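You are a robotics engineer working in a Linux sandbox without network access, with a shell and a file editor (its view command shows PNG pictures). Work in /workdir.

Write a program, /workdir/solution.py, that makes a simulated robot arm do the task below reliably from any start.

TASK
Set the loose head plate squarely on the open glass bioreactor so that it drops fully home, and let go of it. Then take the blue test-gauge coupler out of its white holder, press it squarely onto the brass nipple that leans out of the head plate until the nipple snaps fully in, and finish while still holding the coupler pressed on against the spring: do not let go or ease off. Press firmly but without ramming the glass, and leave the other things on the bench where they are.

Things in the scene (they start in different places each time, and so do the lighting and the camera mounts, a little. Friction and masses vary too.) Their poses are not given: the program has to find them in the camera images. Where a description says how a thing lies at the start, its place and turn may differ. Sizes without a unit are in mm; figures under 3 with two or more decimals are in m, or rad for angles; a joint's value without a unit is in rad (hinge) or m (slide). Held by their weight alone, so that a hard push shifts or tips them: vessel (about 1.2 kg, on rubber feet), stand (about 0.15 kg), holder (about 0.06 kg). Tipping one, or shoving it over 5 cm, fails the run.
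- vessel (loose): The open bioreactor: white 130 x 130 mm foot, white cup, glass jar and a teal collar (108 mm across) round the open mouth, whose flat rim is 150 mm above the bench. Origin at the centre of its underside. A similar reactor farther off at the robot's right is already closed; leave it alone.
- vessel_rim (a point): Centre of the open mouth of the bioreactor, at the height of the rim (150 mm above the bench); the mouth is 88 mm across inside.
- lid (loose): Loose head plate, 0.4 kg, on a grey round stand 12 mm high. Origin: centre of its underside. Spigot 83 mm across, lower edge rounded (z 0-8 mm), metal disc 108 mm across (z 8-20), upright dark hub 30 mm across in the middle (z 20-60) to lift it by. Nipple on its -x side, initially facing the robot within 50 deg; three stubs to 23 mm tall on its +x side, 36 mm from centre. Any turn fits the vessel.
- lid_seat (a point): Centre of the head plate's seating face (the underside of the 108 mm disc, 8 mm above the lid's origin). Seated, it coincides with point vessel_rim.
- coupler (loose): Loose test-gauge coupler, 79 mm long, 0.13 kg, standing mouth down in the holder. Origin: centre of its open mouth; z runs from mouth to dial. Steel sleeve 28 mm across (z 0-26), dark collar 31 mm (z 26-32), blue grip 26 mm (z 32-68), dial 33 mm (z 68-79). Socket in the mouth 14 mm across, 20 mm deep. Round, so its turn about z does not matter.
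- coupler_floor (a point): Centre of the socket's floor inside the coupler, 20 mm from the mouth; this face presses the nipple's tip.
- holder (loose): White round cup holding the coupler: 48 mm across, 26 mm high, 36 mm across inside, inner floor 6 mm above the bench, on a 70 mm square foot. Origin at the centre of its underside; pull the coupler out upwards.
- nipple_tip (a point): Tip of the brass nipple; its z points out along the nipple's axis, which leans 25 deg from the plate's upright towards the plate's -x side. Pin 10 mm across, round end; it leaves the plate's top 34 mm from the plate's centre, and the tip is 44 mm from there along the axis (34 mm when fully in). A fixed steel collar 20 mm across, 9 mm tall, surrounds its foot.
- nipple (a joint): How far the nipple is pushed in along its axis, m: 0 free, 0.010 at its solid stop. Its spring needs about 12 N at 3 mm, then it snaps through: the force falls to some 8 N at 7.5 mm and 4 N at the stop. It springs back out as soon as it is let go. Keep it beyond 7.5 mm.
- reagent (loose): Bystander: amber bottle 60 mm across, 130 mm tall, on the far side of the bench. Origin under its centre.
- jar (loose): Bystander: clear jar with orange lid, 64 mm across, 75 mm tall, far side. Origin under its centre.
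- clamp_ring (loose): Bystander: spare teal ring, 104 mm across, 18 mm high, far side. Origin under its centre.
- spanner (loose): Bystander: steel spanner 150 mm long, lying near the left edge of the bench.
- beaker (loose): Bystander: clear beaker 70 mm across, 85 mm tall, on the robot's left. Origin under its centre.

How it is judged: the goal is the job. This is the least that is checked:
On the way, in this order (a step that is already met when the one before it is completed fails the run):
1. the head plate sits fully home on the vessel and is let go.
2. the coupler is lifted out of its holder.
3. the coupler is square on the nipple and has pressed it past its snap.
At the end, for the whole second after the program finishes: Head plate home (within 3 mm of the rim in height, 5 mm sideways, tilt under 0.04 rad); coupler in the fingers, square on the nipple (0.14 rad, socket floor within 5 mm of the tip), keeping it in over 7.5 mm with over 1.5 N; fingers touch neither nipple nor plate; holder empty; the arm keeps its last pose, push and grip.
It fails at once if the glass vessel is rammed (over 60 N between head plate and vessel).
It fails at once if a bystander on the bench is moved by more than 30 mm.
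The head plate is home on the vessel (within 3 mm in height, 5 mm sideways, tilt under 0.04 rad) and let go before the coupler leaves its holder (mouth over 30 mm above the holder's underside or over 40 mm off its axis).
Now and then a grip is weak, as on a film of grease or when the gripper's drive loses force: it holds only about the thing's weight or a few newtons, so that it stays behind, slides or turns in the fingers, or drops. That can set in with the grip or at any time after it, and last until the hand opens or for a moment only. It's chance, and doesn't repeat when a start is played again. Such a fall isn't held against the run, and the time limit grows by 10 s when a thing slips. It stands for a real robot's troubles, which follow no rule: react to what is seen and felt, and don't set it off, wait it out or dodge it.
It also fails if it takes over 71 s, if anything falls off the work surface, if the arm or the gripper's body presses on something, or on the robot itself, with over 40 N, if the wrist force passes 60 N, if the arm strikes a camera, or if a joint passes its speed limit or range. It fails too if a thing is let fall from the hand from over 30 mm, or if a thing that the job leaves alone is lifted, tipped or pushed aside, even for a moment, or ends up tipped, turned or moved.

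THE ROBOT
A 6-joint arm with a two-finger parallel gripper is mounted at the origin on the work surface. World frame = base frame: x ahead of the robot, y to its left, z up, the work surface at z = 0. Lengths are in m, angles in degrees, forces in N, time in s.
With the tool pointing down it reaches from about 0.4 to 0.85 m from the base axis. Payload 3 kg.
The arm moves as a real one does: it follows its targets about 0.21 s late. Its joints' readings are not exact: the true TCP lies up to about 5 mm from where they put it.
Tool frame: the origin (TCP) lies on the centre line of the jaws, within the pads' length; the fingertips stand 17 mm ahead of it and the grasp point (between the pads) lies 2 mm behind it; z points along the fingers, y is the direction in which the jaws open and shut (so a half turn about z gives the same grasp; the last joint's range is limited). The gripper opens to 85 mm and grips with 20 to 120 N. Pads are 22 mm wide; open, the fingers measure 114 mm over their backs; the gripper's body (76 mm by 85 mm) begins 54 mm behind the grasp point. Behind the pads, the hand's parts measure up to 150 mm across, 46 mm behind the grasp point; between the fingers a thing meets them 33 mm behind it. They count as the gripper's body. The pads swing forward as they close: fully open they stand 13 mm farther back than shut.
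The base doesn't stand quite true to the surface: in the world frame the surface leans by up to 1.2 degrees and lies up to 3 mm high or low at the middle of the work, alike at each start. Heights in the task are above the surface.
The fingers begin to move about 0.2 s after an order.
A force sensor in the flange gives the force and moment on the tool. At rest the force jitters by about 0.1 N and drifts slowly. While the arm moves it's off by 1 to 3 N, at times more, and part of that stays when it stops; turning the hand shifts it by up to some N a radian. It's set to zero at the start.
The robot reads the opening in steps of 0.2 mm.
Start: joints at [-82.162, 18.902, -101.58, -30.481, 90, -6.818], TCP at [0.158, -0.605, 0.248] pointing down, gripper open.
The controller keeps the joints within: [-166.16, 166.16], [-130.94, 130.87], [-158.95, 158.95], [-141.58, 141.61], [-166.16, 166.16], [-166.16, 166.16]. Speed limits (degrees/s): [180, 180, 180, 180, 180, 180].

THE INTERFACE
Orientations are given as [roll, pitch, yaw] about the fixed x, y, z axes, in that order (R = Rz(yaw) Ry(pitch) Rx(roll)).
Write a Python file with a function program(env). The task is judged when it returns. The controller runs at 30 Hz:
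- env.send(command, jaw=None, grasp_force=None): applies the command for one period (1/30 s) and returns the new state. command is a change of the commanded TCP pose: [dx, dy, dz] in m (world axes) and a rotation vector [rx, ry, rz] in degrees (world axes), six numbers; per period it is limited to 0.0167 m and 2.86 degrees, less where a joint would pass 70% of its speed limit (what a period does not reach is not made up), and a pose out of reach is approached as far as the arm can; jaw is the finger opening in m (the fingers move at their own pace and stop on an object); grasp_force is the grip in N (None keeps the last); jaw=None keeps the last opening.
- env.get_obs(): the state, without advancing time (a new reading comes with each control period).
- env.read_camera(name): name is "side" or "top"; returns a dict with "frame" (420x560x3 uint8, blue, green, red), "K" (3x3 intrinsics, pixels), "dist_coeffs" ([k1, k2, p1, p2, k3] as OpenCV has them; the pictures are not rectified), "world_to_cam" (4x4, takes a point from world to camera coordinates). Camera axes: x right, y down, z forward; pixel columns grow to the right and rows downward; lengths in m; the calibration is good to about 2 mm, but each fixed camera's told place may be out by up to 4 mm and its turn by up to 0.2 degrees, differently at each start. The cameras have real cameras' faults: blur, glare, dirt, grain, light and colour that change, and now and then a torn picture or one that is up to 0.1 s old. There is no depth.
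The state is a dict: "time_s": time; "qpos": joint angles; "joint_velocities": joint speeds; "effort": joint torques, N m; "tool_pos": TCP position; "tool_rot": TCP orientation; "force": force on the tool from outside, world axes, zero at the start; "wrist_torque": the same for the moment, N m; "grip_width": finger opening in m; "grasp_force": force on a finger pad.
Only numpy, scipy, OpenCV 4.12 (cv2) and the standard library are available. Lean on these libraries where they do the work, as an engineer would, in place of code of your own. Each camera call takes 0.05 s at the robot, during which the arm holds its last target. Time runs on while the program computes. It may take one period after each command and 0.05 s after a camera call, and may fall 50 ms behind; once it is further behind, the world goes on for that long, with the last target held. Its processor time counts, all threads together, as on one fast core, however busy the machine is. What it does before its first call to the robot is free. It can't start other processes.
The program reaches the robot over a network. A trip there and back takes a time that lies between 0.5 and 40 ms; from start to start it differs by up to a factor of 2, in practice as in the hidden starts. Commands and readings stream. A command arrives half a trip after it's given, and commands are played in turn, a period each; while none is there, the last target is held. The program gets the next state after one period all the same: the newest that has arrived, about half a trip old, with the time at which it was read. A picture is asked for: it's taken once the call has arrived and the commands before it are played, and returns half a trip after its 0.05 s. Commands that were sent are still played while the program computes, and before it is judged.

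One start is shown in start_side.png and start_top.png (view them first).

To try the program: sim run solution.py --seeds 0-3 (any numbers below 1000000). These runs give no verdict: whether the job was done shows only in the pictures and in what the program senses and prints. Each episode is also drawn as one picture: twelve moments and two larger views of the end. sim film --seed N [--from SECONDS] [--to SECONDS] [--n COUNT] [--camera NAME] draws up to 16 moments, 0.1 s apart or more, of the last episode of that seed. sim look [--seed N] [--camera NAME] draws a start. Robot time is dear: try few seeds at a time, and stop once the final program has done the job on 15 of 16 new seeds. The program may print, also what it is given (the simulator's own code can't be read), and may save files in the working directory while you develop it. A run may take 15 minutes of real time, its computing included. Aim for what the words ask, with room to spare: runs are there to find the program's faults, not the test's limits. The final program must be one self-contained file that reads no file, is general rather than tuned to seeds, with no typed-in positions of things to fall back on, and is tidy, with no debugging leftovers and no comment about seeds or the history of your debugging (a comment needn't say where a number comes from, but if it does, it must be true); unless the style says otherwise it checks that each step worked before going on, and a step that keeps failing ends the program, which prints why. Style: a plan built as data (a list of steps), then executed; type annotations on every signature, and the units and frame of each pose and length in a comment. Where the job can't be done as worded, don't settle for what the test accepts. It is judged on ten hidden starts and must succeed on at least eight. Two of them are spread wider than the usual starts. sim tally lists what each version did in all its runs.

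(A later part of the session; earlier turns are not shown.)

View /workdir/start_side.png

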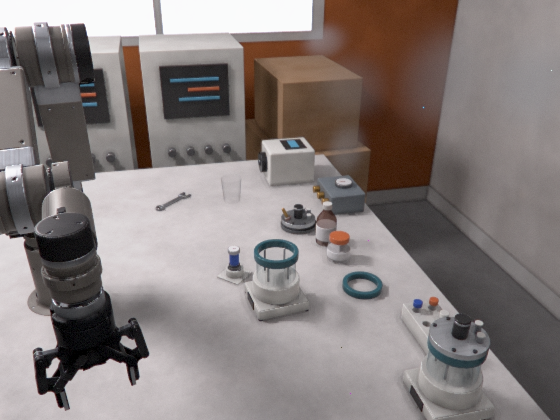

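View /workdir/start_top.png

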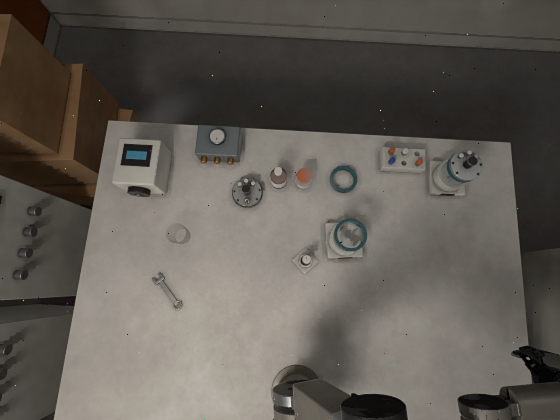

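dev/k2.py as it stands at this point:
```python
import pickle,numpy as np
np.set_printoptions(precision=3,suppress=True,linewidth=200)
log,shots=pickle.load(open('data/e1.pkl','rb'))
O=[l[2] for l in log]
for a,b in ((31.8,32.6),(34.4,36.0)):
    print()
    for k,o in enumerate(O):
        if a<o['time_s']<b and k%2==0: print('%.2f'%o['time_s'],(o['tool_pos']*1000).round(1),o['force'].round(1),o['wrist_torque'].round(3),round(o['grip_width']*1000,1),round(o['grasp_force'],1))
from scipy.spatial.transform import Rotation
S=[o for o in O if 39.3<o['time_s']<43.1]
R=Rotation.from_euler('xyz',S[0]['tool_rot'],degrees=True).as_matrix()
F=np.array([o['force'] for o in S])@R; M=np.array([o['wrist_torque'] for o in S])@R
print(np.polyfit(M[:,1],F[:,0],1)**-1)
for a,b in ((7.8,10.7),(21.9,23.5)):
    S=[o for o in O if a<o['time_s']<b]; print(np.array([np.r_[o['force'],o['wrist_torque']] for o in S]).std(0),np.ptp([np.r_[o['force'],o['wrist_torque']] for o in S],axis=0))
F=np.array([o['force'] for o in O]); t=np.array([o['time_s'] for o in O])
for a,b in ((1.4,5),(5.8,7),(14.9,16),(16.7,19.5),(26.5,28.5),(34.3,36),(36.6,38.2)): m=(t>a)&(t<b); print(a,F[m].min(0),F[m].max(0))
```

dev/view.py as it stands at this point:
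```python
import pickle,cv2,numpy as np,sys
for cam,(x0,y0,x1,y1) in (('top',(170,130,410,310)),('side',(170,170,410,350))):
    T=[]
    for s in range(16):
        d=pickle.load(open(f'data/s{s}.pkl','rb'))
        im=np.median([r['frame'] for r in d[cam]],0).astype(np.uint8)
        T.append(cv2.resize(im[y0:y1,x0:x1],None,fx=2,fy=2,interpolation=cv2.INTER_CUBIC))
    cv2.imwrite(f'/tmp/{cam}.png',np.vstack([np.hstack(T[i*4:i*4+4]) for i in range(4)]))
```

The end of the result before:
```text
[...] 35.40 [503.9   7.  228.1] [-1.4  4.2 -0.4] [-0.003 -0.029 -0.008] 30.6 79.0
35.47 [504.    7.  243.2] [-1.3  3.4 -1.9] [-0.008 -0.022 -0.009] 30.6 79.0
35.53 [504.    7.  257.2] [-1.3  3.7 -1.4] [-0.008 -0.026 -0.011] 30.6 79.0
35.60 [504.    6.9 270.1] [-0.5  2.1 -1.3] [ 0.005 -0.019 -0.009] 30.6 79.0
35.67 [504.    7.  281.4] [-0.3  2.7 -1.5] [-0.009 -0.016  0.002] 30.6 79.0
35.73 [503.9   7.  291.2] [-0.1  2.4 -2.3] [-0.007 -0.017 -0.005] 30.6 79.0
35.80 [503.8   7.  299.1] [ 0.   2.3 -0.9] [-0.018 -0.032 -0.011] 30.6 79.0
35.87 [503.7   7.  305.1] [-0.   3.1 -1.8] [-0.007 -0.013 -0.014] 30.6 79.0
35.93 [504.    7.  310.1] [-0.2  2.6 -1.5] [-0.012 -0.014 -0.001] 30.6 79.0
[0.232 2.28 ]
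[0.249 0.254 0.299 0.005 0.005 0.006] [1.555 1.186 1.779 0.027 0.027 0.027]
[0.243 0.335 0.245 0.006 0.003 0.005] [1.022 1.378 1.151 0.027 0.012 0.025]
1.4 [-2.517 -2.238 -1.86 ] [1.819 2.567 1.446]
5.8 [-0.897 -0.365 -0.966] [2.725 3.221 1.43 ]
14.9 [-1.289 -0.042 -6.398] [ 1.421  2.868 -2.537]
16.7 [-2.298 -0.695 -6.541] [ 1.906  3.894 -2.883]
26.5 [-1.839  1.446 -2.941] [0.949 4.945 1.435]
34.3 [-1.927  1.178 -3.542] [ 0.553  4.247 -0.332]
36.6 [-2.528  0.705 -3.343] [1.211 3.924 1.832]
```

```bash
cd /workdir; cat > solution.py <<'E'
"""Seat the head plate on the bioreactor, then hold the coupler pressed onto its nipple.

Things are found by fitting drawn models to the pictures. Each thing in the hand is
then measured against its target in one side picture, so that the errors of camera and
arm cancel, and the last millimetres are done by touch. The job is the list PLAN.

Units: m, degrees, N and s unless a comment says otherwise.
Frames: poses, points and directions are in the world frame unless a comment names the
tool frame or a thing's own frame.
"""
from __future__ import annotations

from collections import Counter
from dataclasses import dataclass
from typing import Any, Callable, Sequence

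import cv2
import numpy as np
from scipy.spatial.transform import Rotation

cv2.setNumThreads(1)

Array = np.ndarray
X, Y, Z = np.eye(3)


class Failure(Exception):
    """A step did not work; the message says why."""


# ---------------------------------------------------------------- geometry

def unit(v: Array) -> Array:
    return v / np.linalg.norm(v)


def across(v: Array, axis: Array) -> Array:
    """The part of v at right angles to a unit axis."""
    return v - (v @ axis) * axis


def turn(axis: Array, degrees: float) -> Array:
    return Rotation.from_rotvec(axis * degrees, degrees=True).as_matrix()


def rotvec(R: Array) -> Array:
    """Rotation vector of a rotation matrix, degrees."""
    return Rotation.from_matrix(R).as_rotvec(degrees=True)


def angle(a: Array, b: Array) -> float:
    """Angle between two unit vectors, degrees."""
    return float(np.degrees(np.arccos(np.clip(a @ b, -1, 1))))


@dataclass(frozen=True)
class Pose:
    p: Array  # origin in the parent frame, m
    R: Array  # axes in the parent frame, as columns

    def at(self, local: Array) -> Array:
        """Points of this frame in the parent frame, m."""
        return local @ self.R.T + self.p

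    def __matmul__(self, child: Pose) -> Pose:
        return Pose(self.at(child.p), self.R @ child.R)

    def inverse(self) -> Pose:
        return Pose(-self.p @ self.R, self.R.T)

    def moved(self, shift: Array) -> Pose:
        return Pose(self.p + shift, self.R)

    def turned(self, axis: Array, degrees: float) -> Pose:
        return Pose(self.p, turn(axis, degrees) @ self.R)

    def at_height(self, z: float) -> Pose:
        return self.moved((z - self.p[2]) * Z)


DOWN = turn(X, 180)  # orientation of the tool pointing down, jaws along y

# ---------------------------------------------------------------- the things

RIM_HEIGHT = 0.150    # m above the bench
STAND_HEIGHT = 0.012  # m above the bench
HOLDER_FLOOR = 0.006  # m above the bench
SPIGOT_DEPTH = 0.008  # m from the plate's origin up to its seating face
HUB_WIDTH = 0.030     # m
DIAL_WIDTH = 0.033    # m
SOCKET_DEPTH = 0.020  # m
NIPPLE_TRAVEL = 0.010  # m
# The nipple's tip in the plate's frame, m; its z points out along the nipple.
NIPPLE_FOOT = Pose(np.array([-0.034, 0, 0.020]), turn(Y, -25))
NIPPLE = NIPPLE_FOOT.moved(0.044 * NIPPLE_FOOT.R[:, 2])


@dataclass(frozen=True)
class Part:
    """A cylinder of a model, in the thing's own frame, mm. Faces of one tint look alike."""
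    foot: Sequence[float]
    radius: float
    length: float
    layer: int  # parts of a higher layer stand on those of a lower one
    wall: str   # tint of the side
    cap: str    # tint of the end
    axis: Sequence[float] = (0, 0, 1)
    bore: float = 0.0  # inner radius of a ring


Model = Sequence[Part]


def on_plate(radius: float, azimuth: float) -> Array:
    """A point on the plate's top, plate frame, mm."""
    return turn(Z, azimuth) @ np.array([radius, 0, 20])


PLATE: Model = (
    Part((0, 0, 0), 41.5, 8, 1, "spigot", "spigot"),
    Part((0, 0, 8), 53.5, 12, 2, "disc edge", "disc"),
    *(Part(on_plate(46.5, a), 3, 4, 3, "bolt", "bolt") for a in (-132, -90, 90, 132)),
    *(Part(on_plate(36, a), 6.5, h, 4, "stub", f"stub at {a}")
      for a, h in ((-43, 17), (0, 22), (43, 17))),
    Part((0, 0, 20), 15, 33, 4, "hub", "hub"),
    Part((0, 0, 53), 15, 3.5, 4, "hub band", "hub band"),
    Part((0, 0, 56.5), 15, 3.5, 4, "hub", "hub top"),
    Part(NIPPLE_FOOT.p * 1000, 10, 9, 4, "ferrule", "ferrule top", NIPPLE.R[:, 2]),
    Part(NIPPLE_FOOT.at(0.009 * Z) * 1000, 5, 33, 5, "brass", "brass", NIPPLE.R[:, 2]),
)
STAND: Model = (Part((0, 0, -12), 58, 12, 0, "stand edge", "stand"),)  # origin on its top
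COLLAR: Model = (Part((0, 0, -17), 53.5, 17, 0, "collar", "rim", bore=44),)  # origin at the rim
COUPLER: Model = (
    Part((0, 0, 0), 14, 26, 1, "sleeve", "sleeve"),
    Part((0, 0, 26), 15.5, 6, 2, "band", "band"),
    Part((0, 0, 32), 13, 36, 3, "blue", "blue"),
    Part((0, 0, 68), 16.5, 11, 4, "dial edge", "dial"),
)
HOLSTERED_COUPLER: Model = (
    Part((0, 0, -3), 24, 23, 0, "cup", "cup rim"),
    Part((0, 0, 20), 18, 0, 0, "gap", "gap"),
    Part((0, 0, 18), 14, 8, 1, "sleeve", "sleeve"),
    *COUPLER[1:],
)

# ---------------------------------------------------------------- fitting models to pictures


class View:
    """One camera's calibration and the median of a few of its pictures."""

    def __init__(self, shots: Sequence[dict[str, Any]]) -> None:
        self.K = np.array(shots[0]["K"], float)
        self.k1, self.k2, _, _, self.k3 = np.ravel(shots[0]["dist_coeffs"])
        to_camera = np.array(shots[0]["world_to_cam"], float)
        self.to_camera = Pose(to_camera[:3, 3], to_camera[:3, :3])
        self.eye = self.to_camera.inverse().p  # the camera's place, m
        frames = [s["frame"] for s in shots]
        gains = np.array([f[::4, ::4].mean() for f in frames])
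        a, b, c = (f * np.float32(np.median(gains) / g) for f, g in zip(frames, gains))
        self.image = np.maximum(np.minimum(a, b), np.minimum(np.maximum(a, b), c))

    def project(self, points: Array) -> Array:
        """Pixels of an array of points of any shape."""
        c = self.to_camera.at(points)
        n = c[..., :2] / c[..., 2:]
        r2 = n[..., :1] ** 2 + n[..., 1:] ** 2
        n = n * (1 + r2 * (self.k1 + r2 * (self.k2 + r2 * self.k3)))
        return n * np.diag(self.K)[:2] + self.K[:2, 2]

    def pixel_steps(self, point: Array) -> Array:
        """Two shifts, m, that move a point one pixel right and one pixel down."""
        return self.to_camera.R[:2] * self.to_camera.at(point)[2] / self.K[0, 0]

    def onto_plane(self, seen: Pose, point: Array, normal: Array) -> Pose:
        """Slide a pose along its line of sight until it lies in a known plane."""
        ray = seen.p - self.eye
        return seen.moved(ray * ((point - seen.p) @ normal) / (ray @ normal))


class Patch:
    """The part of a picture round a thing, against which poses of its model are tried.

    The colours of the faces are solved for and only fine detail is compared, so the
    light does not matter. `props` are drawn behind the thing and stay where they are;
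    `hidden` are points whose outline in the picture is ignored.
    """
    FINE = 4  # samples per pixel and direction
    CIRCLE = np.array([turn(Z, a)[:2, 0] for a in np.arange(0, 360, 12)])

    def __init__(self, view: View, model: Model, near: Pose, reach: int = 6,
                 props: Sequence[tuple[Model, Pose]] = (), hidden: Array | None = None) -> None:
        self.view, self.model, self.reach = view, model, reach  # reach: pixels searched
        self.circles = self.circles_of(model)
        parts = [part for m in (model, *(m for m, _ in props)) for part in m]
        names = dict.fromkeys(n for part in parts for n in (part.wall, part.cap))
        self.tints = {name: i for i, name in enumerate(["background", "bore", *names])}

        outline = view.project(near.at(self.circles)).reshape(-1, 2)
        self.corner = np.floor(outline.min(0)).astype(int) - reach - 5
        self.width, self.height = np.ceil(outline.max(0)).astype(int) + reach + 5 - self.corner
        size = np.array([self.width, self.height])
        picture = cv2.getRectSubPix(view.image, size.tolist(), (self.corner + (size - 1) / 2).tolist())

        usable = np.ones((self.height, self.width), np.uint8)
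        if hidden is not None:
            hull = cv2.convexHull(np.rint(view.project(hidden) - self.corner).astype(np.int32))
            cv2.fillConvexPoly(usable, hull, 0)
        self.usable = usable[..., None].astype(np.float32)
        self.support = cv2.GaussianBlur(self.usable, (0, 0), 2)[..., None] + 1e-4
        self.seen = self.detail(picture, 0.5)

        rows, columns = np.mgrid[:self.height * self.FINE, :self.width * self.FINE] // self.FINE
        self.bins = (rows * self.width + columns) * len(self.tints)
        self.backdrop = np.zeros(rows.shape, np.uint8)
        for prop, pose in props:
            self.draw(self.backdrop, prop, self.circles_of(prop), pose)

    def circles_of(self, model: Model) -> Array:
        """Per part: outer foot, outer head, inner foot and inner head circle; own frame, m."""
        return np.array([[part.foot + h * np.array(part.axis)
                          + r * self.CIRCLE @ np.array([np.cross(Y, part.axis), Y])
                          for r in (part.radius, part.bore) for h in (0, part.length)]
                         for part in model]) / 1000

    def draw(self, canvas: Array, model: Model, circles: Array, pose: Pose) -> None:
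        """Paint the tint numbers of a model's faces, from back to front."""
        pixels = (self.view.project(pose.at(circles)) - self.corner + 0.5) * self.FINE - 0.5
        pixels = np.rint(pixels * 16).astype(np.int32)
        eye = pose.inverse().at(self.view.eye)
        above = bool(eye[2] > 0)
        order = sorted(zip(model, pixels), key=lambda e: (e[0].layer * (1 if above else -1),
                                                          eye[:2] @ e[0].foot[:2]))
        for part, rings in order:
            cv2.fillConvexPoly(canvas, cv2.convexHull(rings[:2].reshape(-1, 2)),
                               self.tints[part.wall], shift=4)
            cv2.fillConvexPoly(canvas, rings[int(above)], self.tints[part.cap], shift=4)
            if part.bore:
                foot, head = (cv2.fillConvexPoly(np.zeros_like(canvas), ring, 1, shift=4) > 0
                              for ring in rings[2:])
                canvas[head] = self.tints["bore"]
                canvas[head & foot] = self.tints["background"]

    def coverage(self, pose: Pose) -> Array:
        """The share of each pixel that each tint covers."""
        canvas = self.backdrop.copy()
        self.draw(canvas, self.model, self.circles, pose)
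        shape = (self.height, self.width, len(self.tints))
        counts = np.bincount((self.bins + canvas).ravel(), minlength=int(np.prod(shape)))
        return counts.reshape(shape)[..., 1:].astype(np.float32) / self.FINE ** 2

    def detail(self, image: Array, blur: float = 0.8) -> Array:
        """Band-pass filter over the usable pixels."""
        image = cv2.GaussianBlur(image, (0, 0), blur) * self.usable
        return (image - cv2.GaussianBlur(image, (0, 0), 2) / self.support) * self.usable

    def basis(self, pose: Pose) -> tuple[Array, Array]:
        """Mask of the pixels on and round the thing, and each tint's pattern in them."""
        coverage = self.coverage(pose)
        mask = cv2.dilate(coverage.max(2), np.ones((5, 5))) * self.usable[..., 0] > 0
        return mask, self.detail(coverage)[mask]

    def search(self, start: Pose) -> tuple[float, Pose]:
        """The best whole-pixel shift of a pose, and the share of the detail it explains."""
        mask, basis = self.basis(start)
        gram = basis.T @ basis + 0.05 * np.eye(basis.shape[1], dtype=np.float32)
        orthonormal = np.linalg.inv(np.linalg.cholesky(gram)) @ basis.T
        shifts = np.mgrid[-self.reach:self.reach + 1, -self.reach:self.reach + 1].reshape(2, -1)
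        index = np.flatnonzero(mask)[:, None] + shifts[1] * self.width + shifts[0]
        seen = self.seen.reshape(-1, 3).take(index, axis=0, mode="clip").reshape(len(index), -1)
        explained = ((orthonormal @ seen) ** 2).sum(0).reshape(-1, 3).sum(1)
        share = explained / ((seen ** 2).sum(0).reshape(-1, 3).sum(1) + 1)
        best = shifts[:, share.argmax()]
        return float(share.max()), start.moved(best @ self.view.pixel_steps(start.p))

    def refine(self, pose: Pose, axes: Sequence[Array] = ()) -> tuple[float, Pose]:
        """Robust Gauss-Newton fit: shifts in the picture's plane and turns about `axes`."""
        steps = self.view.pixel_steps(pose.p) / 2

        def nudged(amounts: Array) -> Pose:
            """The pose shifted by half pixels and turned by steps of 2 degrees."""
            result = pose.moved(amounts[:2] @ steps)
            for axis, amount in zip(axes, amounts[2:]):
                result = result.turned(axis, 2 * amount)
            return result

        for _ in range(8):
            mask, basis = self.basis(pose)
            seen = self.seen[mask]
            weights = np.ones((len(seen), 1), np.float32)
            for _ in range(2):
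                weighted = (basis * weights).T
                solver = np.linalg.inv(weighted @ basis + 0.02 * np.eye(len(weighted))) @ weighted
                colours = (solver @ seen).astype(np.float32)
                misfit = seen - basis @ colours
                error = (misfit ** 2).sum(1, keepdims=True)
                weights = 1 / (1 + error / (8 * np.median(error) + 1))
            columns = []
            for probe in np.eye(2 + len(axes)):
                change = self.coverage(nudged(probe)) - self.coverage(nudged(-probe))
                slope = self.detail(change @ colours)[mask] / 2
                columns.append(((slope - basis @ (solver @ slope)) * weights ** 0.5).ravel())
            step = np.linalg.lstsq(np.transpose(columns), (misfit * weights ** 0.5).ravel())[0]
            pose = nudged(np.clip(step, -3, 3))
            if np.abs(step).max() < 0.08:
                break
        return float(1 - error.sum() / ((seen ** 2).sum() + 1)), pose

    def fit(self, starts: Sequence[Pose], axes: Sequence[Array] = ()) -> tuple[float, Pose]:
        """The share of the detail explained, and the pose, from the best of some guesses."""
        return self.refine(best_of([self.search(start) for start in starts])[1], axes)


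def best_of(scored: Sequence[tuple]) -> tuple:
    return max(scored, key=lambda entry: entry[0])


GOOD_FIT = 0.3  # least share of a patch's detail that a model must explain


def triangulate(sightings: Sequence[tuple[View, Pose]], height: float, trust: float) -> Array:
    """The point, m, nearest to the lines of sight and, weighted by trust, to a height."""
    normal, target = trust * np.outer(Z, Z), trust * height * Z
    for view, seen in sightings:
        ray = unit(seen.p - view.eye)
        sideways = np.eye(3) - np.outer(ray, ray)
        normal, target = normal + sideways, target + sideways @ seen.p
    return np.linalg.solve(normal, target)


# ---------------------------------------------------------------- finding things on the bench

CELL = 0.004  # m
# The part of the bench that is searched: x and y of each cell, m.
GRID = np.stack(np.meshgrid(np.arange(0.28, 0.84, CELL), np.arange(-0.48, 0.48, CELL),
                            indexing="ij"), -1)


class Cues:
    """Teal, blue and dark against the surroundings in one view, for proposing places."""

    def __init__(self, view: View) -> None:
        self.view = view
        small = cv2.resize(view.image, None, fx=0.25, fy=0.25, interpolation=cv2.INTER_AREA)
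        around = cv2.resize(cv2.medianBlur(cv2.convertScaleAbs(small), 21), view.image.shape[1::-1])
        b, g, r = cv2.split(np.log((view.image + 8) / (around + np.float32(8))))
        self.teal = soft(np.minimum(g, b) - r, 0.15)
        self.blue = b - np.maximum(g, r)
        self.dark = -(b + g + r) / 3

    def on_level(self, cue: Array, height: float) -> Array:
        """A cue as it lies on the grid at a height, m."""
        points = np.dstack([GRID, np.full(GRID.shape[:2], height)])
        return cv2.remap(cue, self.view.project(points).astype(np.float32), None,
                         cv2.INTER_LINEAR, borderMode=cv2.BORDER_REPLICATE)


def soft(values: Array, scale: float) -> Array:
    return np.tanh(np.maximum(values, 0) / scale)


def ring_mean(level: Array, inner: float, outer: float) -> Array:
    """Mean over a ring round each cell; radii in m."""
    n = int(outer / CELL) + 1
    radius = np.hypot(*np.mgrid[-n:n + 1, -n:n + 1]) * CELL
    kernel = (radius >= inner) & (radius <= outer)
    return cv2.filter2D(level, -1, kernel / kernel.sum())


def bright_disc(dark: Array, radius: float) -> Array:
    """How evenly it gets darker outwards at a radius, m, round each cell: -1 to 1."""
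    slopes = [cv2.Sobel(dark, -1, 0, 1), cv2.Sobel(dark, -1, 1, 0)]
    strength = np.hypot(*slopes) + 0.05
    n = int(radius / CELL) + 2
    offsets = np.mgrid[-n:n + 1, -n:n + 1] * CELL
    distance = np.hypot(*offsets) + 1e-9
    ring = np.maximum(1 - np.abs(distance - radius) / CELL, 0)
    return sum(cv2.filter2D(slope / strength, -1, ring * offset / distance / ring.sum())
               for slope, offset in zip(slopes, offsets))


def widen(score: Array) -> Array:
    """Spread a score by as much as the two cameras may disagree."""
    return cv2.GaussianBlur(cv2.dilate(score, np.ones((5, 5))), (0, 0), 1)


def proposals(score: Array, height: float, count: int) -> list[Pose]:
    """Upright poses at a height, m, on the highest peaks of a score over the grid."""
    peaks = score == cv2.dilate(score, np.ones((7, 7)))
    places = GRID[peaks][np.argsort(-score[peaks])[:count]]
    return [Pose(np.append(place, height), np.eye(3)) for place in places]


def find_rim(top: Cues, side: Cues) -> tuple[Pose, Pose]:
    """The vessel's rim from both cameras, and as the side camera alone sees it."""
    teal = top.on_level(top.teal, RIM_HEIGHT)
    score = ring_mean(teal, 0.045, 0.053) - ring_mean(teal, 0, 0.034)
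    score *= widen(ring_mean(side.on_level(side.teal, RIM_HEIGHT - 0.005), 0.045, 0.053))
    for guess in proposals(score, RIM_HEIGHT, 3):
        top_fit, above = Patch(top.view, COLLAR, guess, 3).fit([guess])
        side_fit, aside = Patch(side.view, COLLAR, above, 8).fit([above])
        if min(top_fit, side_fit) > GOOD_FIT:
            centre = triangulate([(top.view, above), (side.view, aside)], RIM_HEIGHT, 0.4)
            return Pose(centre, np.eye(3)), aside
    raise Failure("the open vessel is not to be seen")


def find_plate(top: Cues, side: Cues, heights: Sequence[float], on_stand: bool) -> Pose:
    """The plate, its origin near one of the heights, m. Off its stand it may lie tilted."""
    model, axes = ((*STAND, *PLATE), [Z]) if on_stand else (PLATE, [Z, X, Y])
    found = []
    for height in heights:
        dark = top.on_level(top.dark, height + 0.058)
        score = soft(ring_mean(dark, 0, 0.013) - ring_mean(dark, 0.024, 0.036), 0.6)
        score *= 0.3 + widen(soft(ring_mean(side.on_level(side.dark, height + 0.04), 0, 0.014), 0.8))
        for guess in proposals(score, height, 3):
            patch = Patch(top.view, model, guess, 2)
            share, pose = best_of([patch.search(guess.turned(Z, yaw)) for yaw in range(-180, 180, 15)])
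            found.append((share, patch, pose))
            if share > 0.5:
                break
    _, patch, pose = best_of(found)
    top_fit, above = patch.refine(pose, axes)
    side_fit, aside = Patch(side.view, model, above, 8).fit([above], axes)
    if top_fit < GOOD_FIT:
        raise Failure("the head plate is not to be seen right side up")
    if side_fit < GOOD_FIT:
        return above
    centre = triangulate([(top.view, above), (side.view, aside)], pose.p[2], 0.4 if on_stand else 0.02)
    return Pose(centre, above.R if on_stand else aside.R)


def find_coupler(top: Cues, side: Cues) -> Pose:
    """The coupler standing in its holder. The vessel may hide it from the side camera."""
    score = bright_disc(top.on_level(top.dark, HOLDER_FLOOR + 0.079), DIAL_WIDTH / 2)
    blue = ring_mean(side.on_level(side.blue, HOLDER_FLOOR + 0.05), 0, 0.012)
    score += 0.3 * widen(soft(blue, 0.15))
    found = []
    for guess in proposals(score, HOLDER_FLOOR, 8):
        top_fit, above = Patch(top.view, HOLSTERED_COUPLER, guess, 2).fit([guess])
        side_fit, aside = Patch(side.view, HOLSTERED_COUPLER, above, 5).fit([above])
        found.append((top_fit + side_fit, side_fit, above, aside))
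        if top_fit + side_fit > 1.1:
            break
    both_fits, side_fit, above, aside = best_of(found)
    if both_fits < 2 * GOOD_FIT:
        raise Failure("the coupler is not to be seen in its holder")
    sightings = [(top.view, above)] + [(side.view, aside)] * (side_fit > 0.5)
    return Pose(triangulate(sightings, HOLDER_FLOOR, 0.4), np.eye(3))


# ---------------------------------------------------------------- the arm

# The arm's links, m: shoulder height, sideways offset, upper arm, forearm, wrist, hand.
SHOULDER, OFFSET, UPPER_ARM, FOREARM, WRIST, HAND = 0.2755, 0.0742, 0.3619, 0.3148, 0.232, 0.2099
FLANGE_TO_TOOL = np.array([Z, -Y, X]).T
JOINT_RANGE = np.array([160, 125, 152, 135, 160, 160])  # degrees either way, inside the limits
SENSOR = -0.175 * Z  # the force sensor in the tool frame, m
RATE = 30            # control periods per second
OPEN = 0.062         # jaw opening round hub and dial, m
GRIP = 80.0          # N
BUMP = 30.0          # a force that stops a free move, N


def joints_for(tool: Pose) -> Array | None:
    """Joint angles for a tool pose, or None if the arm cannot take it with room to spare."""
    wrist = tool.at(-HAND * Z)
    q1 = np.degrees(np.arctan2(wrist[1], wrist[0])
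                    - np.arcsin(min(OFFSET / np.hypot(*wrist[:2]), 1)))
    to_plane = turn(Z, -q1)
    pitch, q5, q6 = Rotation.from_matrix(to_plane @ tool.R @ FLANGE_TO_TOOL.T).as_euler("YZX", degrees=True)
    out, _, up = to_plane @ wrist - turn(Y, pitch) @ (WRIST * Z) - SHOULDER * Z  # joint 4, m
    span = np.hypot(out, up)
    if out < 0.12 or up + SHOULDER < 0.1 or not 0.14 < span < UPPER_ARM + FOREARM - 0.01:
        return None
    bend = np.arccos((span ** 2 - UPPER_ARM ** 2 - FOREARM ** 2) / (2 * UPPER_ARM * FOREARM))
    q2 = np.degrees(np.arctan2(out, up) - np.arcsin(FOREARM * np.sin(bend) / span))
    q3 = -np.degrees(bend)
    joints = np.array([q1, q2, q3, pitch - q2 + q3, q5 + 90, q6])
    return joints if np.all(np.abs(joints) < JOINT_RANGE + [0, 0, 4, 0, 0, 0]) else None


def orientation_for(q: Array) -> Array:
    """The tool's orientation at given joint angles."""
    wrist = Rotation.from_euler("YZX", [q[1] - q[2] + q[3], q[4] - 90, q[5]], degrees=True)
    return turn(Z, q[0]) @ wrist.as_matrix() @ FLANGE_TO_TOOL


def eased(duration: float) -> Array:
    """Progress from 0 to 1, one value per period; its peak rate is pi/2 times the mean."""
    periods = max(int(np.ceil(duration * RATE)), 6)
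    return (1 - np.cos(np.pi * np.arange(1, periods + 1) / periods)) / 2


class Arm:
    """Motion, gripping and sensing."""

    def __init__(self, env: Any) -> None:
        self.env = env
        self.state = env.get_obs()
        self.target = self.pose  # the commanded tool pose
        self.bias = np.zeros(6)  # force, N, and moment, N m, read with nothing touched

    @property
    def pose(self) -> Pose:
        """The measured tool pose."""
        R = Rotation.from_euler("xyz", self.state["tool_rot"], degrees=True).as_matrix()
        return Pose(np.array(self.state["tool_pos"]), R)

    @property
    def wrench(self) -> Array:
        """Contact force, N, and its moment about the sensor, N m."""
        return np.append(self.state["force"], self.state["wrist_torque"]) - self.bias

    def command(self, target: Pose, jaw: float | None = None) -> None:
        change = [*(target.p - self.target.p), *rotvec(target.R @ self.target.R.T)]
        self.state = self.env.send(change, jaw=jaw, grasp_force=GRIP)
        self.target = target

    def rest(self, duration: float, jaw: float | None = None) -> Array:
        """Hold still; returns the mean wrench over the second half of the time."""
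        readings = []
        for _ in range(round(duration * RATE)):
            self.command(self.target, jaw)
            readings.append(self.wrench)
        return np.mean(readings[len(readings) // 2:], axis=0)

    def settle(self) -> None:
        """Come to rest in free space and zero the force there."""
        self.rest(0.2)
        self.bias = self.bias + self.rest(0.33)

    def follow(self, path: Sequence[Pose]) -> None:
        for index, pose in enumerate(path):
            self.command(pose)
            if np.linalg.norm(self.state["force"]) > BUMP and index > 10:
                self.command(self.target)
                for earlier in path[max(index - 15, 0):index][::-1]:
                    self.command(earlier)
                raise Failure("the hand bumped into something")

    def glide(self, goal: Pose, speed: float = 0.25) -> None:
        """Move in a straight line; speed is the peak, m/s."""
        start = self.target
        shift, spin = goal.p - start.p, rotvec(goal.R @ start.R.T)
        distance = np.linalg.norm(shift)
        duration = max(np.pi / 2 * distance / speed, np.sqrt(5 * distance), np.linalg.norm(spin) / 40)
        self.follow([start.moved(s * shift).turned(spin, s) for s in eased(duration)])

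    def swing(self, goal: Pose) -> None:
        """Move on an arc round the base, turning the wrist the way its joints allow."""
        start, q_start, q_goal = self.target, np.array(self.state["qpos"]), joints_for(goal)
        if q_goal is None:
            raise Failure(f"the place {goal.p.round(3)} is out of reach")
        if (planned := joints_for(start)) is not None:
            q_start = planned
        a, b = (np.array([np.hypot(*e.p[:2]), np.arctan2(e.p[1], e.p[0]), e.p[2]]) for e in (start, goal))
        slack = rotvec(start.R @ orientation_for(q_start).T)

        def between(s: float) -> Pose:
            radius, azimuth, height = a + s * (b - a)
            R = turn(slack, 1 - s) @ orientation_for(q_start + s * (q_goal - q_start))
            return Pose(np.array([radius * np.cos(azimuth), radius * np.sin(azimuth), height]), R)

        middle, ahead = between(0.495), between(0.505)
        distance = 100 * np.linalg.norm(ahead.p - middle.p)
        spin = 100 * np.linalg.norm(rotvec(ahead.R @ middle.R.T))
        duration = np.pi / 2 * max(distance / 0.42, spin / 78, np.abs(q_goal - q_start).max() / 90, 0.4)
        self.follow([between(s) for s in eased(duration)])

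    def travel(self, goal: Pose, height: float) -> None:
        """Rise to a tool height, m, and swing over to above the goal."""
        if self.target.p[2] < height - 0.01:
            self.glide(self.target.at_height(height), 0.3)
        self.swing(goal.at_height(max(height, goal.p[2])))

    def touch(self, direction: Array, reach: float, force: float, speed: float = 0.01) -> Array | None:
        """Advance at most `reach`, m, until a force opposes; returns the wrench at rest, if so."""
        for period in range(round(reach / speed * RATE) + 6):
            moving = period < reach / speed * RATE
            self.command(self.target.moved(direction * speed / RATE * moving))
            if -self.wrench[:3] @ direction > force:
                self.command(self.target.moved(-direction * speed * 0.1 * moving))
                return self.rest(0.33)
        return None

    def holds(self, width: float) -> bool:
        """Whether a thing of about this width, m, is between the pads."""
        return abs(self.state["grip_width"] - width) < 0.009

    def firm(self) -> bool:
        return self.state["grasp_force"] > GRIP / 2

    def grip(self, width: float) -> None:
        """Close gently on a thing of this width, m; open and close again if the grip is weak."""
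        for _ in range(3):
            for jaw in np.arange(width + 0.016, width - 0.006, -0.0015):
                self.command(self.target, float(jaw))
            self.rest(0.45, jaw=0.0)
            if not self.holds(width):
                raise Failure("the fingers did not close on the thing")
            if self.firm():
                return
            self.rest(0.5, jaw=width + 0.016)
        raise Failure("the grip stays weak")

    def release(self) -> None:
        self.rest(0.5, jaw=OPEN)

    def look(self, camera: str) -> View:
        return View([self.env.read_camera(camera) for _ in range(3)])

    def outline(self) -> Array:
        """Points, m, that enclose the fingers and the hand."""
        pads = self.state["grip_width"] / 2 + 0.01
        boxes = ((0.014, pads, 0.019), (0.026, 0.07, -0.045), (0.045, 0.07, -0.12))  # tool frame, m
        return self.pose.at(np.array([(i * x, j * y, z) for x, y, z in boxes
                                      for i in (-1, 1) for j in (-1, 1)]))


# ---------------------------------------------------------------- the steps

HUB_GRIP = 0.047       # the TCP's height in the plate's frame, m
DIAL_GRIP = 0.066      # the TCP's height in the coupler's frame, m
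CLEAR_OF_VESSEL = 0.25  # a TCP height at which hand and plate pass over the open vessel, m
CLEAR_OF_PLATE = 0.31  # a TCP height at which the coupler passes over the seated plate, m
HOME_TOLERANCE = 0.0025  # m
HOLD_FORCE = 12.0      # N


def grasps(thing: Pose, height: float) -> list[Pose]:
    """The two tool poses that grip an upright thing at a height, m, jaws along its y."""
    return [thing @ Pose(height * Z, turn(Z, yaw) @ DOWN) for yaw in (0, 180)]


def strain(poses: Sequence[Pose]) -> float:
    """A cost, roughly degrees, of taking tool poses in turn: cramped joints, wrist travel."""
    joints = [joints_for(pose) for pose in poses]
    if any(q is None for q in joints):
        return np.inf
    cramp = np.maximum(np.abs(joints)[:, 2:4] - [142, 115], 0).sum(1).max()
    stretch = max(40 - np.abs(joints)[:, 2].min(), 0)
    return float(4 * cramp + 2 * stretch + 0.1 * np.abs(np.diff(joints, axis=0)[:, 5]).sum())


class Job:
    """What is known of the scene, and the actions of the plan."""
    rim: Pose        # centre of the vessel's mouth
    rim_seen: Pose   # the same as the side camera sees it
    side_eye: Array  # the side camera's place, m
    plate: Pose      # the plate where it was last found or put
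    plate_seen: Pose  # the seated plate as the side camera sees it
    seat: Pose       # the plate's planned pose on the vessel
    coupler: Pose    # the coupler where it was last found
    pickup: Pose     # the tool's pose at the last grip
    in_hand: Pose    # the held thing in the tool frame
    aim: Pose        # the tool's pose with the coupler's mouth on the nipple's tip

    def __init__(self, arm: Arm) -> None:
        self.arm = arm

    # ---- looking

    def survey(self) -> None:
        top, side = Cues(self.arm.look("top")), Cues(self.arm.look("side"))
        self.side_eye = side.view.eye
        self.rim, self.rim_seen = find_rim(top, side)
        self.plate = find_plate(top, side, [STAND_HEIGHT], on_stand=True)
        self.coupler = find_coupler(top, side)

    def stand_back(self) -> tuple[Cues, Cues]:
        """Swing the open hand out of both cameras' way and look at the bench."""
        arm = self.arm
        arm.release()
        arm.glide(arm.target.moved(-0.04 * arm.target.R[:, 2]))
        about = turn(Z, np.copysign(72, arm.target.p[1]))
        arm.travel(Pose(about @ (0.5 * X), about @ DOWN), CLEAR_OF_PLATE)
        arm.rest(0.2)
        return Cues(arm.look("top")), Cues(arm.look("side"))

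    def see_plate(self, expected: Pose, reach: int, axes: Sequence[Array]) -> tuple[View, Pose]:
        """The plate over the vessel as the side camera sees it, as far off as the vessel."""
        view = self.arm.look("side")
        patch = Patch(view, PLATE, expected, reach, hidden=self.arm.outline())
        rough = patch.search(expected)[1]
        patch = Patch(view, PLATE, rough, 2, [(COLLAR, self.rim_seen)], self.arm.outline())
        share, seen = patch.refine(rough, axes)
        if share < GOOD_FIT:
            raise Failure("the head plate is not to be seen at the vessel")
        return view, view.onto_plane(seen, self.rim_seen.p, self.sight_line())

    def sight_line(self) -> Array:
        """The level direction from the side camera to the vessel."""
        return unit(across(self.rim.p - self.side_eye, Z))

    def off_home(self, seen: Pose) -> Array:
        """How far, m, the side camera sees the plate from its seat."""
        return seen.at(SPIGOT_DEPTH * Z) - self.rim_seen.p

    # ---- the head plate

    def choose_grasp_and_seat(self) -> Pose:
        """Plan to turn the plate so that the nipple is in easy reach and seen side-on."""
        options = []
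        for yaw in range(0, 360, 10):
            seat = Pose(self.rim.p - SPIGOT_DEPTH * Z, turn(Z, yaw))
            oblique = np.degrees(np.arcsin(abs(seat.R[:, 0] @ self.sight_line())))
            press = min(strain([near, near.moved(-0.07 * near.R[:, 2]).at_height(CLEAR_OF_PLATE)])
                        for near in grasps(seat @ NIPPLE, DIAL_GRIP - SOCKET_DEPTH - NIPPLE_TRAVEL))
            for pick, place in zip(grasps(self.plate, HUB_GRIP), grasps(seat, HUB_GRIP)):
                cost = oblique ** 2 / 30 + press + strain([self.arm.target, pick, place])
                options.append((-cost, pick, seat))
        merit, pick, self.seat = best_of(options)
        if not np.isfinite(merit):
            raise Failure("the head plate or the vessel is out of reach")
        return pick

    def take(self, grasp: Pose, thing: Pose, width: float, height: float) -> None:
        """Come down on a thing from a tool height, m, grip it and ease it off its support."""
        arm, forward = self.arm, grasp.R[:, 2]
        arm.command(arm.target, OPEN)
        arm.travel(grasp.moved(-0.06 * forward), height)
        if angle(forward, -Z) > 3:
            arm.glide(grasp.moved(-0.06 * forward))
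        arm.glide(grasp.moved(-0.012 * forward))
        arm.settle()
        if arm.touch(forward, 0.012, 3, speed=0.016) is not None:
            arm.glide(arm.target.moved(-0.008 * forward))
        arm.grip(width)
        self.pickup = arm.target
        self.in_hand = arm.target.inverse() @ thing
        arm.glide(arm.target.moved(0.035 * Z), 0.09)
        arm.rest(0.2)
        if not arm.holds(width):
            raise Failure("it slipped from the fingers and stayed behind")

    def require_hold(self, width: float) -> None:
        if not self.arm.holds(width):
            raise Failure("it slipped from the fingers")

    def pick_plate(self) -> None:
        self.take(self.choose_grasp_and_seat(), self.plate, HUB_WIDTH, CLEAR_OF_VESSEL)

    def carry_plate(self) -> None:
        """Bring the plate to just above the rim, centred as far as the side camera can tell."""
        arm = self.arm
        arm.travel(self.seat @ self.in_hand.inverse(), CLEAR_OF_VESSEL)
        self.require_hold(HUB_WIDTH)
        arm.glide(arm.target.moved(-0.02 * Z))
        arm.rest(0.3)
        self.require_hold(HUB_WIDTH)
        _, seen = self.see_plate(arm.pose @ self.in_hand, 11, [Z, self.sight_line()])
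        if angle(seen.R[:, 2], Z) > 4:
            arm.glide(Pose(seen.p, self.seat.R) @ seen.inverse() @ arm.target)
        arm.glide(arm.target.moved((SPIGOT_DEPTH + 0.005) * Z - self.off_home(seen)), 0.08)
        self.require_hold(HUB_WIDTH)

    def seat_plate(self) -> None:
        """Lower the plate by touch; where it lands on the rim, step away from the contact."""
        arm = self.arm
        for _ in range(6):
            arm.settle()
            wrench = arm.touch(-Z, 0.03, 6)
            self.require_hold(HUB_WIDTH)
            if wrench is None:
                raise Failure("the head plate did not meet the vessel")
            _, seen = self.see_plate(Pose(self.rim_seen.p - 0.004 * Z, self.seat.R), 6, [])
            off = self.off_home(seen)
            if abs(off[2]) < HOME_TOLERANCE and np.linalg.norm(off[:2]) < 0.004:
                return
            force, moment = wrench[:3], wrench[3:]
            centre = (arm.pose @ self.in_hand).p
            moment = moment + np.cross(arm.pose.at(SENSOR) - centre, force)
            contact = unit(np.cross(Z, moment))  # level direction from the centre to the contact
            arm.glide(arm.target.moved(0.004 * Z))
            arm.glide(arm.target.moved(-0.0035 * contact))
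        raise Failure("the head plate does not drop into the mouth")

    def release_plate(self) -> None:
        """Let go, and check that the plate lies home and level."""
        arm = self.arm
        arm.command(arm.target.moved(0.0005 * Z))
        arm.release()
        let_go = arm.pose
        arm.glide(arm.target.moved(0.04 * Z), 0.15)
        arm.glide(arm.target.at_height(CLEAR_OF_PLATE))
        expected = Pose(self.rim_seen.p - SPIGOT_DEPTH * Z, self.seat.R)
        view, seen = self.see_plate(expected, 5, [Z, X, Y])
        off = self.off_home(seen)
        if abs(off[2]) > HOME_TOLERANCE or np.linalg.norm(off[:2]) > 0.004 or angle(seen.R[:, 2], Z) > 3:
            raise Failure("the head plate does not lie home")
        level = Pose(seen.p, turn(Z, rotvec(seen.R @ self.seat.R.T)[2]) @ self.seat.R)
        self.plate = view.onto_plane(level, let_go.p, let_go.R[:, 1])

    def refind_plate(self) -> None:
        """Put the plate down if it is still held, and find where it and the vessel now are."""
        arm = self.arm
        if arm.holds(HUB_WIDTH):
            arm.glide(arm.target.moved(0.003 * Z))
            arm.settle()
            arm.touch(-Z, 0.25, 6, speed=0.016)
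        top, side = self.stand_back()
        self.plate = find_plate(top, side, [STAND_HEIGHT / 2, RIM_HEIGHT], on_stand=False)
        if np.linalg.norm(self.plate.p - self.rim.p) > 0.1:
            self.rim, self.rim_seen = find_rim(top, side)

    # ---- the coupler

    def pick_coupler(self) -> None:
        """Grip the dial with the jaws turned clear of the vessel and ready for the nipple."""
        nipple = self.plate @ NIPPLE
        to_vessel = across(self.rim.p - self.coupler.p, Z)
        options = []
        for yaw in range(0, 360, 15):
            coupler = self.coupler.turned(Z, yaw)
            crowding = abs(coupler.R[:, 1] @ unit(to_vessel)) * (np.linalg.norm(to_vessel) < 0.18)
            for pick, press in zip(grasps(coupler, DIAL_GRIP), grasps(nipple, DIAL_GRIP)):
                options.append((-strain([self.arm.target, pick, press]) - 50 * crowding, pick, coupler))
        _, pick, coupler = best_of(options)
        self.take(pick, coupler, DIAL_WIDTH, CLEAR_OF_PLATE)

    def see_coupler(self) -> Pose:
        """The held coupler in the side picture; the pads keep it in their middle plane."""
        view, tool = self.arm.look("side"), self.arm.pose
        jaws = tool.R[:, 1]
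        expected = tool @ self.in_hand
        pivot = Pose(expected.at(DIAL_GRIP * Z), expected.R)
        starts = [pivot.turned(jaws, swing) @ Pose(-DIAL_GRIP * Z, np.eye(3)) for swing in (0, -12, 12, -24, 24)]
        patch = Patch(view, COUPLER, expected, 18, hidden=self.arm.outline())
        patch.reach = 7
        share, seen = patch.fit(starts, [jaws])
        if share < GOOD_FIT:
            raise Failure("the coupler is not to be seen in the fingers")
        return view.onto_plane(seen, tool.p, jaws)

    def aim_coupler(self) -> None:
        """Line the coupler up with the nipple until a second look agrees."""
        arm, nipple = self.arm, self.plate @ NIPPLE
        out = nipple.R[:, 2]
        hover = nipple.moved(0.035 * out) @ self.in_hand.inverse()
        if np.linalg.norm(arm.target.p - hover.p) > 0.05:
            arm.travel(hover, CLEAR_OF_PLATE)
            self.require_hold(DIAL_WIDTH)
        arm.glide(hover)
        for look in range(4):
            arm.rest(0.33)
            self.require_hold(DIAL_WIDTH)
            if not arm.firm():
                raise Failure("the grip on the coupler is weak")
            seen = self.see_coupler()
            self.in_hand = arm.pose.inverse() @ seen
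            self.aim = nipple @ self.in_hand.inverse()
            if look and np.linalg.norm(across(seen.p - nipple.p, out)) < 0.002 and angle(seen.R[:, 2], out) < 4:
                return
            arm.glide(self.aim.moved(0.018 * out))
        raise Failure("the coupler keeps turning in the fingers")

    def depth(self) -> float:
        """How far, m, the coupler's mouth is past the free nipple's tip."""
        return float((self.aim.p - self.arm.pose.p) @ (self.plate @ NIPPLE).R[:, 2])

    def side_force(self, wrench: Array, inward: Array) -> Array:
        """The sideways force, N, on the coupler's mouth, from the moment, which is less noisy."""
        lever = (self.arm.pose @ self.in_hand).p - self.arm.pose.at(SENSOR)
        return np.cross(wrench[3:] - np.cross(across(lever, inward), wrench[:3]), inward) / (lever @ inward)

    def advance(self, inward: Array, speed: float) -> float:
        """One period along the nipple, giving way sideways; returns the axial force, N."""
        arm = self.arm
        side = self.side_force(arm.wrench, inward)
        size = np.linalg.norm(side) + 1e-9
        give = side / size * np.clip(0.0012 * (size - 0.4), 0, 0.004)  # m/s
        arm.command(arm.target.moved((speed * inward + give) / RATE))
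        self.require_hold(DIAL_WIDTH)
        return float(-arm.wrench[:3] @ inward)

    def enter_socket(self) -> None:
        """Slide the socket over the nipple; if its edge catches, back off and try beside."""
        arm, nipple = self.arm, self.plate @ NIPPLE
        inward, sight = -nipple.R[:, 2], unit(across(nipple.p - self.side_eye, nipple.R[:, 2]))
        beside = np.cross(inward, sight)
        # Places to try round the first aim, m; the camera is least sure along its line of sight.
        pattern = [0.006 * (a * sight + b * beside) for a, b in
                   ((1, 0), (-1, 0), (0, 1), (0, -1), (1.8, 0), (-1.8, 0))]
        first = self.aim
        for _ in range(9):
            arm.glide(self.aim.moved(-0.006 * inward))
            arm.settle()
            while self.advance(inward, 0.012) < 3.5:
                if self.depth() > SOCKET_DEPTH * 0.6:
                    return
            side = self.side_force(arm.rest(0.2), inward)
            arm.glide(arm.target.moved(-0.008 * inward))
            if np.linalg.norm(side) > 1.5:
                self.aim = self.aim.moved(across(arm.target.p - self.aim.p, inward) + 0.003 * unit(side))
            elif pattern:
                self.aim = first.moved(pattern.pop(0))
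        raise Failure("the socket does not find the nipple")

    def press_nipple(self) -> None:
        """Push through the snap to the solid stop, and stay there with a firm force."""
        arm, inward = self.arm, -(self.plate @ NIPPLE).R[:, 2]
        recent, peak, peak_depth, snapped = [0.0] * 3, 0.0, 0.0, False
        while True:
            recent = [*recent[1:], self.advance(inward, 0.005 if snapped else 0.007)]
            force = float(np.mean(recent))
            if not snapped and force > peak:
                peak, peak_depth = force, self.depth()
            snapped |= peak > 7 and force < peak - 3 and self.depth() > peak_depth + 0.002
            if snapped and force > HOLD_FORCE - 2 and self.depth() > peak_depth + 0.005:
                break
            if force > 25:
                raise Failure("the coupler jams before the nipple has snapped in")
            if self.depth() > SOCKET_DEPTH + NIPPLE_TRAVEL + 0.028:
                raise Failure("the nipple did not snap in")
        stop = self.depth()
        for _ in range(RATE):
            force = self.advance(inward, 0.0002 * (HOLD_FORCE - force))
        force = -arm.rest(0.33)[:3] @ inward
        if force < HOLD_FORCE * 0.6 or abs(self.depth() - stop) > 0.002:
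            raise Failure("the coupler does not stay pressed against the stop")
        print(f"Done: the nipple snapped at {peak:.0f} N and is held at its stop with {force:.0f} N.")

    def withdraw(self) -> None:
        """Pull the coupler straight off the nipple."""
        out = (self.plate @ NIPPLE).R[:, 2]
        self.arm.glide(self.arm.target.moved((self.depth() + 0.03) * out), 0.06)

    def refind_coupler(self) -> None:
        """Stand the coupler in its holder if it is still held; otherwise look for it."""
        arm = self.arm
        if arm.holds(DIAL_WIDTH):
            arm.travel(self.pickup, CLEAR_OF_PLATE)
            arm.glide(self.pickup.moved(0.045 * Z))
            arm.settle()
            arm.touch(-Z, 0.055, 3, speed=0.016)
        self.coupler = find_coupler(*self.stand_back())


# ---------------------------------------------------------------- the plan

Action = Callable[[Job], None]


@dataclass(frozen=True)
class Step:
    name: str
    action: Action                # raises Failure unless it worked
    remedy: Action | None = None  # run after a failure
    resume: Action | None = None  # where the plan goes on after a failure; by default here


TRIES = 3
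PLAN = [
    Step("survey the bench", Job.survey),
    Step("pick up the head plate", Job.pick_plate, Job.refind_plate),
    Step("carry the head plate", Job.carry_plate, Job.refind_plate, Job.pick_plate),
    Step("seat the head plate", Job.seat_plate, Job.refind_plate, Job.pick_plate),
    Step("let go of the head plate", Job.release_plate, Job.refind_plate, Job.pick_plate),
    Step("pick up the coupler", Job.pick_coupler, Job.refind_coupler),
    Step("aim the coupler", Job.aim_coupler, Job.refind_coupler, Job.pick_coupler),
    Step("slide it over the nipple", Job.enter_socket, Job.withdraw, Job.aim_coupler),
    Step("press the nipple in and hold", Job.press_nipple, Job.withdraw, Job.aim_coupler),
]


def execute(plan: Sequence[Step], job: Job) -> None:
    actions = [step.action for step in plan]
    failures: Counter[str] = Counter()
    index = 0
    while index < len(plan):
        step = plan[index]
        try:
            step.action(job)
            index += 1
        except Failure as failure:
            failures[step.name] += 1
            print(f"Could not {step.name}: {failure}.")
            if failures[step.name] == TRIES:
                raise Failure(f"could not {step.name} in {TRIES} tries") from failure
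            if step.remedy:
                step.remedy(job)
            index = actions.index(step.resume or step.action)


def program(env: Any) -> None:
    try:
        execute(PLAN, Job(Arm(env)))
    except Failure as failure:
        print(f"Giving up: {failure}.")
E
cat > dev/t5.py <<'E'
import sys; sys.path.insert(0,'.')
from solution import *
import pickle,time,glob
np.set_printoptions(precision=1,suppress=True,linewidth=200)
log,shots=pickle.load(open('data/e1.pkl','rb'))
for l in log[::300]:
    o=l[2]; P=Pose(o['tool_pos'],Rotation.from_euler('xyz',o['tool_rot'],degrees=True).as_matrix()); print(joints_for(P)-o['qpos'],np.abs(orientation_for(o['qpos'])-P.R).max())
class E:
    def __init__(s,d): s.d=d;s.i=0
    def get_obs(s): return log[0][2]
    def read_camera(s,n): s.i+=1; return s.d[n][s.i%6]
for s in range(16):
    j=Job(Arm(E(pickle.load(open(f'data/s{s}.pkl','rb'))))); t=time.process_time()
    try: j.survey()
    except Failure as f: print(s,f); continue
    t1=time.process_time(); pk=j.choose_grasp_and_seat()
    print(s,j.rim.p*1e3,j.plate.p*1e3,rotvec(j.plate.R)[2].round(),j.coupler.p*1e3,'%.2f %.2f'%(t1-t,time.process_time()-t1),rotvec(j.seat.R)[2].round(),joints_for(pk)[5].round(),[joints_for(g) for g in grasps(j.seat@NIPPLE,.04)])
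E
OMP_NUM_THREADS=1 python3 dev/t5.py
```

```text
[-0.  0.  0.  0. -0. -0.] 2.8765878568037806e-13
[-0.  0.  0.  0. -0. -0.] 2.503552920529728e-13
[-0.  0.  0.  0.  0. -0.] 2.974823078844002e-13
[-0.  0.  0. -0.  0. -0.] 2.9747523346522475e-13
[-0.  0.  0.  0.  0. -0.] 2.9766196018438107e-13
0 [655.1 151.7 147.9] [ 625.  -234.1    7.9] -53.0 [420.4  44.    2.6] 0.29 0.03 -20.0 27.0 [array([  14.3,   24.5, -121.7,  -77.3,   76.2,   31.7]), array([  14.3,   24.5, -121.7,  -77.3,   76.2, -148.3])]
1 [ 463.8 -168.9  141.9] [592.3 227.7   6.6] 14.0 [445.5  36.7   6. ] 0.32 0.03 180.0 1.0 [None, array([-21.8,  20.9, -87.8,   4.7,  81. , -19.9])]
2 [629.  189.9 150.6] [ 627.7 -256.1   11.6] -33.0 [510.2   3.9   5.7] 0.15 0.03 -10.0 4.0 [array([  16.5,   22.6, -126.4,  -81.7,   79.1,   24.3]), array([  16.5,   22.6, -126.4,  -81.7,   79.1, -155.7])]
3 [618.8 114.1 145.5] [ 608.5 -269.7    8.1] 15.0 [431.8  -2.    2.1] 0.17 0.03 -10.0 -45.0 [array([   8.2,   21. , -133.3,  -88.1,   82.4,   16.6]), None]
4 [ 523.8 -280.7  142.7] [605.2 208.8   9. ] -21.0 [426.6  88.    1.8] 0.20 0.03 -20.0 33.0 [array([ -40.9,   16.9, -141.9,  -92.3,   98.7,  -19.1]), None]
5 [ 405.5 -148.   146.5] [531.1 229.2  12.9] -12.0 [ 411.4 -129.1    6. ] 0.38 0.03 180.0 28.0 [array([-22. ,  11.4, -99.7,   2.3,  80.9, 159.9]), array([-22. ,  11.4, -99.7,   2.3,  80.9, -20.1])]
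6 [510.9 288.1 149.4] [ 698.8 -134.7   11.9] 21.0 [544.1 -36.3   5.6] 0.14 0.03 -10.0 -38.0 [array([  32.6,   14.9, -135.2,  -79. ,   73.4,   39.8]), array([  32.6,   14.9, -135.2,  -79. ,   73.4, -140.2])]
7 [589.2 279.1 149.1] [ 584.  -145.4   10.2] -33.0 [417.3 -50.    4.1] 0.21 0.03 -10.0 11.0 [array([  27.2,   22.2, -124.8,  -77.3,   75.2,   34.6]), array([  27.2,   22.2, -124.8,  -77.3,   75.2, -145.4])]
8 [552.7 299.5 146.4] [ 603.  -196.6    8.6] -27.0 [426.7 -89.1   1.4] 0.15 0.03 -10.0 2.0 [array([  31.2,   20. , -128.1,  -77.5,   73.8,   38.4]), array([  31.2,   20. , -128.1,  -77.5,   73.8, -141.6])]
9 [627.4 240.4 150.1] [ 650.9 -240.2   10. ] -57.0 [502.2 -32.8   3.8] 0.14 0.03 -10.0 30.0 [array([  21.7,   24.2, -122.4,  -78.2,   77.2,   29.3]), array([  21.7,   24.2, -122.4,  -78.2,   77.2, -150.7])]
10 [ 475.  -337.8  146.1] [527.7 204.7  12.7] -16.0 [479.1  -2.2   5.3] 0.21 0.04 -10.0 30.0 [array([ -53.8,   11.8, -140.8,  -81.1,  107. ,  -41. ]), array([ -53.8,   11.8, -140.8,  -81.1,  107. ,  139. ])]
11 [ 415.5 -279.7  146.5] [629.8 287.5  13.3] -49.0 [731.4 148.4   6. ] 0.30 0.04 170.0 67.0 [array([-34.8,  21.3, -86.7,   4.9,  79.8, 157.2]), array([-34.8,  21.3, -86.7,   4.9,  79.8, -22.8])]
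12 [563.9 336.7 148.8] [ 620.8 -160.6    8.9] 25.0 [449.2  75.9   2.9] 0.15 0.03 -10.0 -46.0 [array([  33.9,   22.6, -121.9,  -73.1,   72.9,   41.1]), array([  33.9,   22.6, -121.9,  -73.1,   72.9, -138.9])]
13 [ 636.1 -103.5  146. ] [521.9 307.5   9.5] 46.0 [498.1   7.5   2.4] 0.26 0.03 -20.0 -23.0 [array([ -14.5,   22.3, -132. ,  -89.2,   87.7,    5. ]), None]
14 [582.5 119.2 144.8] [ 502.2 -157.     6.3] -28.0 [414.3  62.3   0.2] 0.31 0.03 -10.0 2.0 [array([   9.5,   17.8, -139.4,  -90.9,   81.9,   17.8]), None]
15 [473.  337.9 146.1] [ 476.6 -240.5    6.7] 23.0 [576.  111.6   2.9] 0.18 0.04 170.0 -58.0 [array([  20.2,   29.4,  -75.3,    7.3,  102.3, -152.2]), array([ 20.2,  29.4, -75.3,   7.3, 102.3,  27.8])]
```

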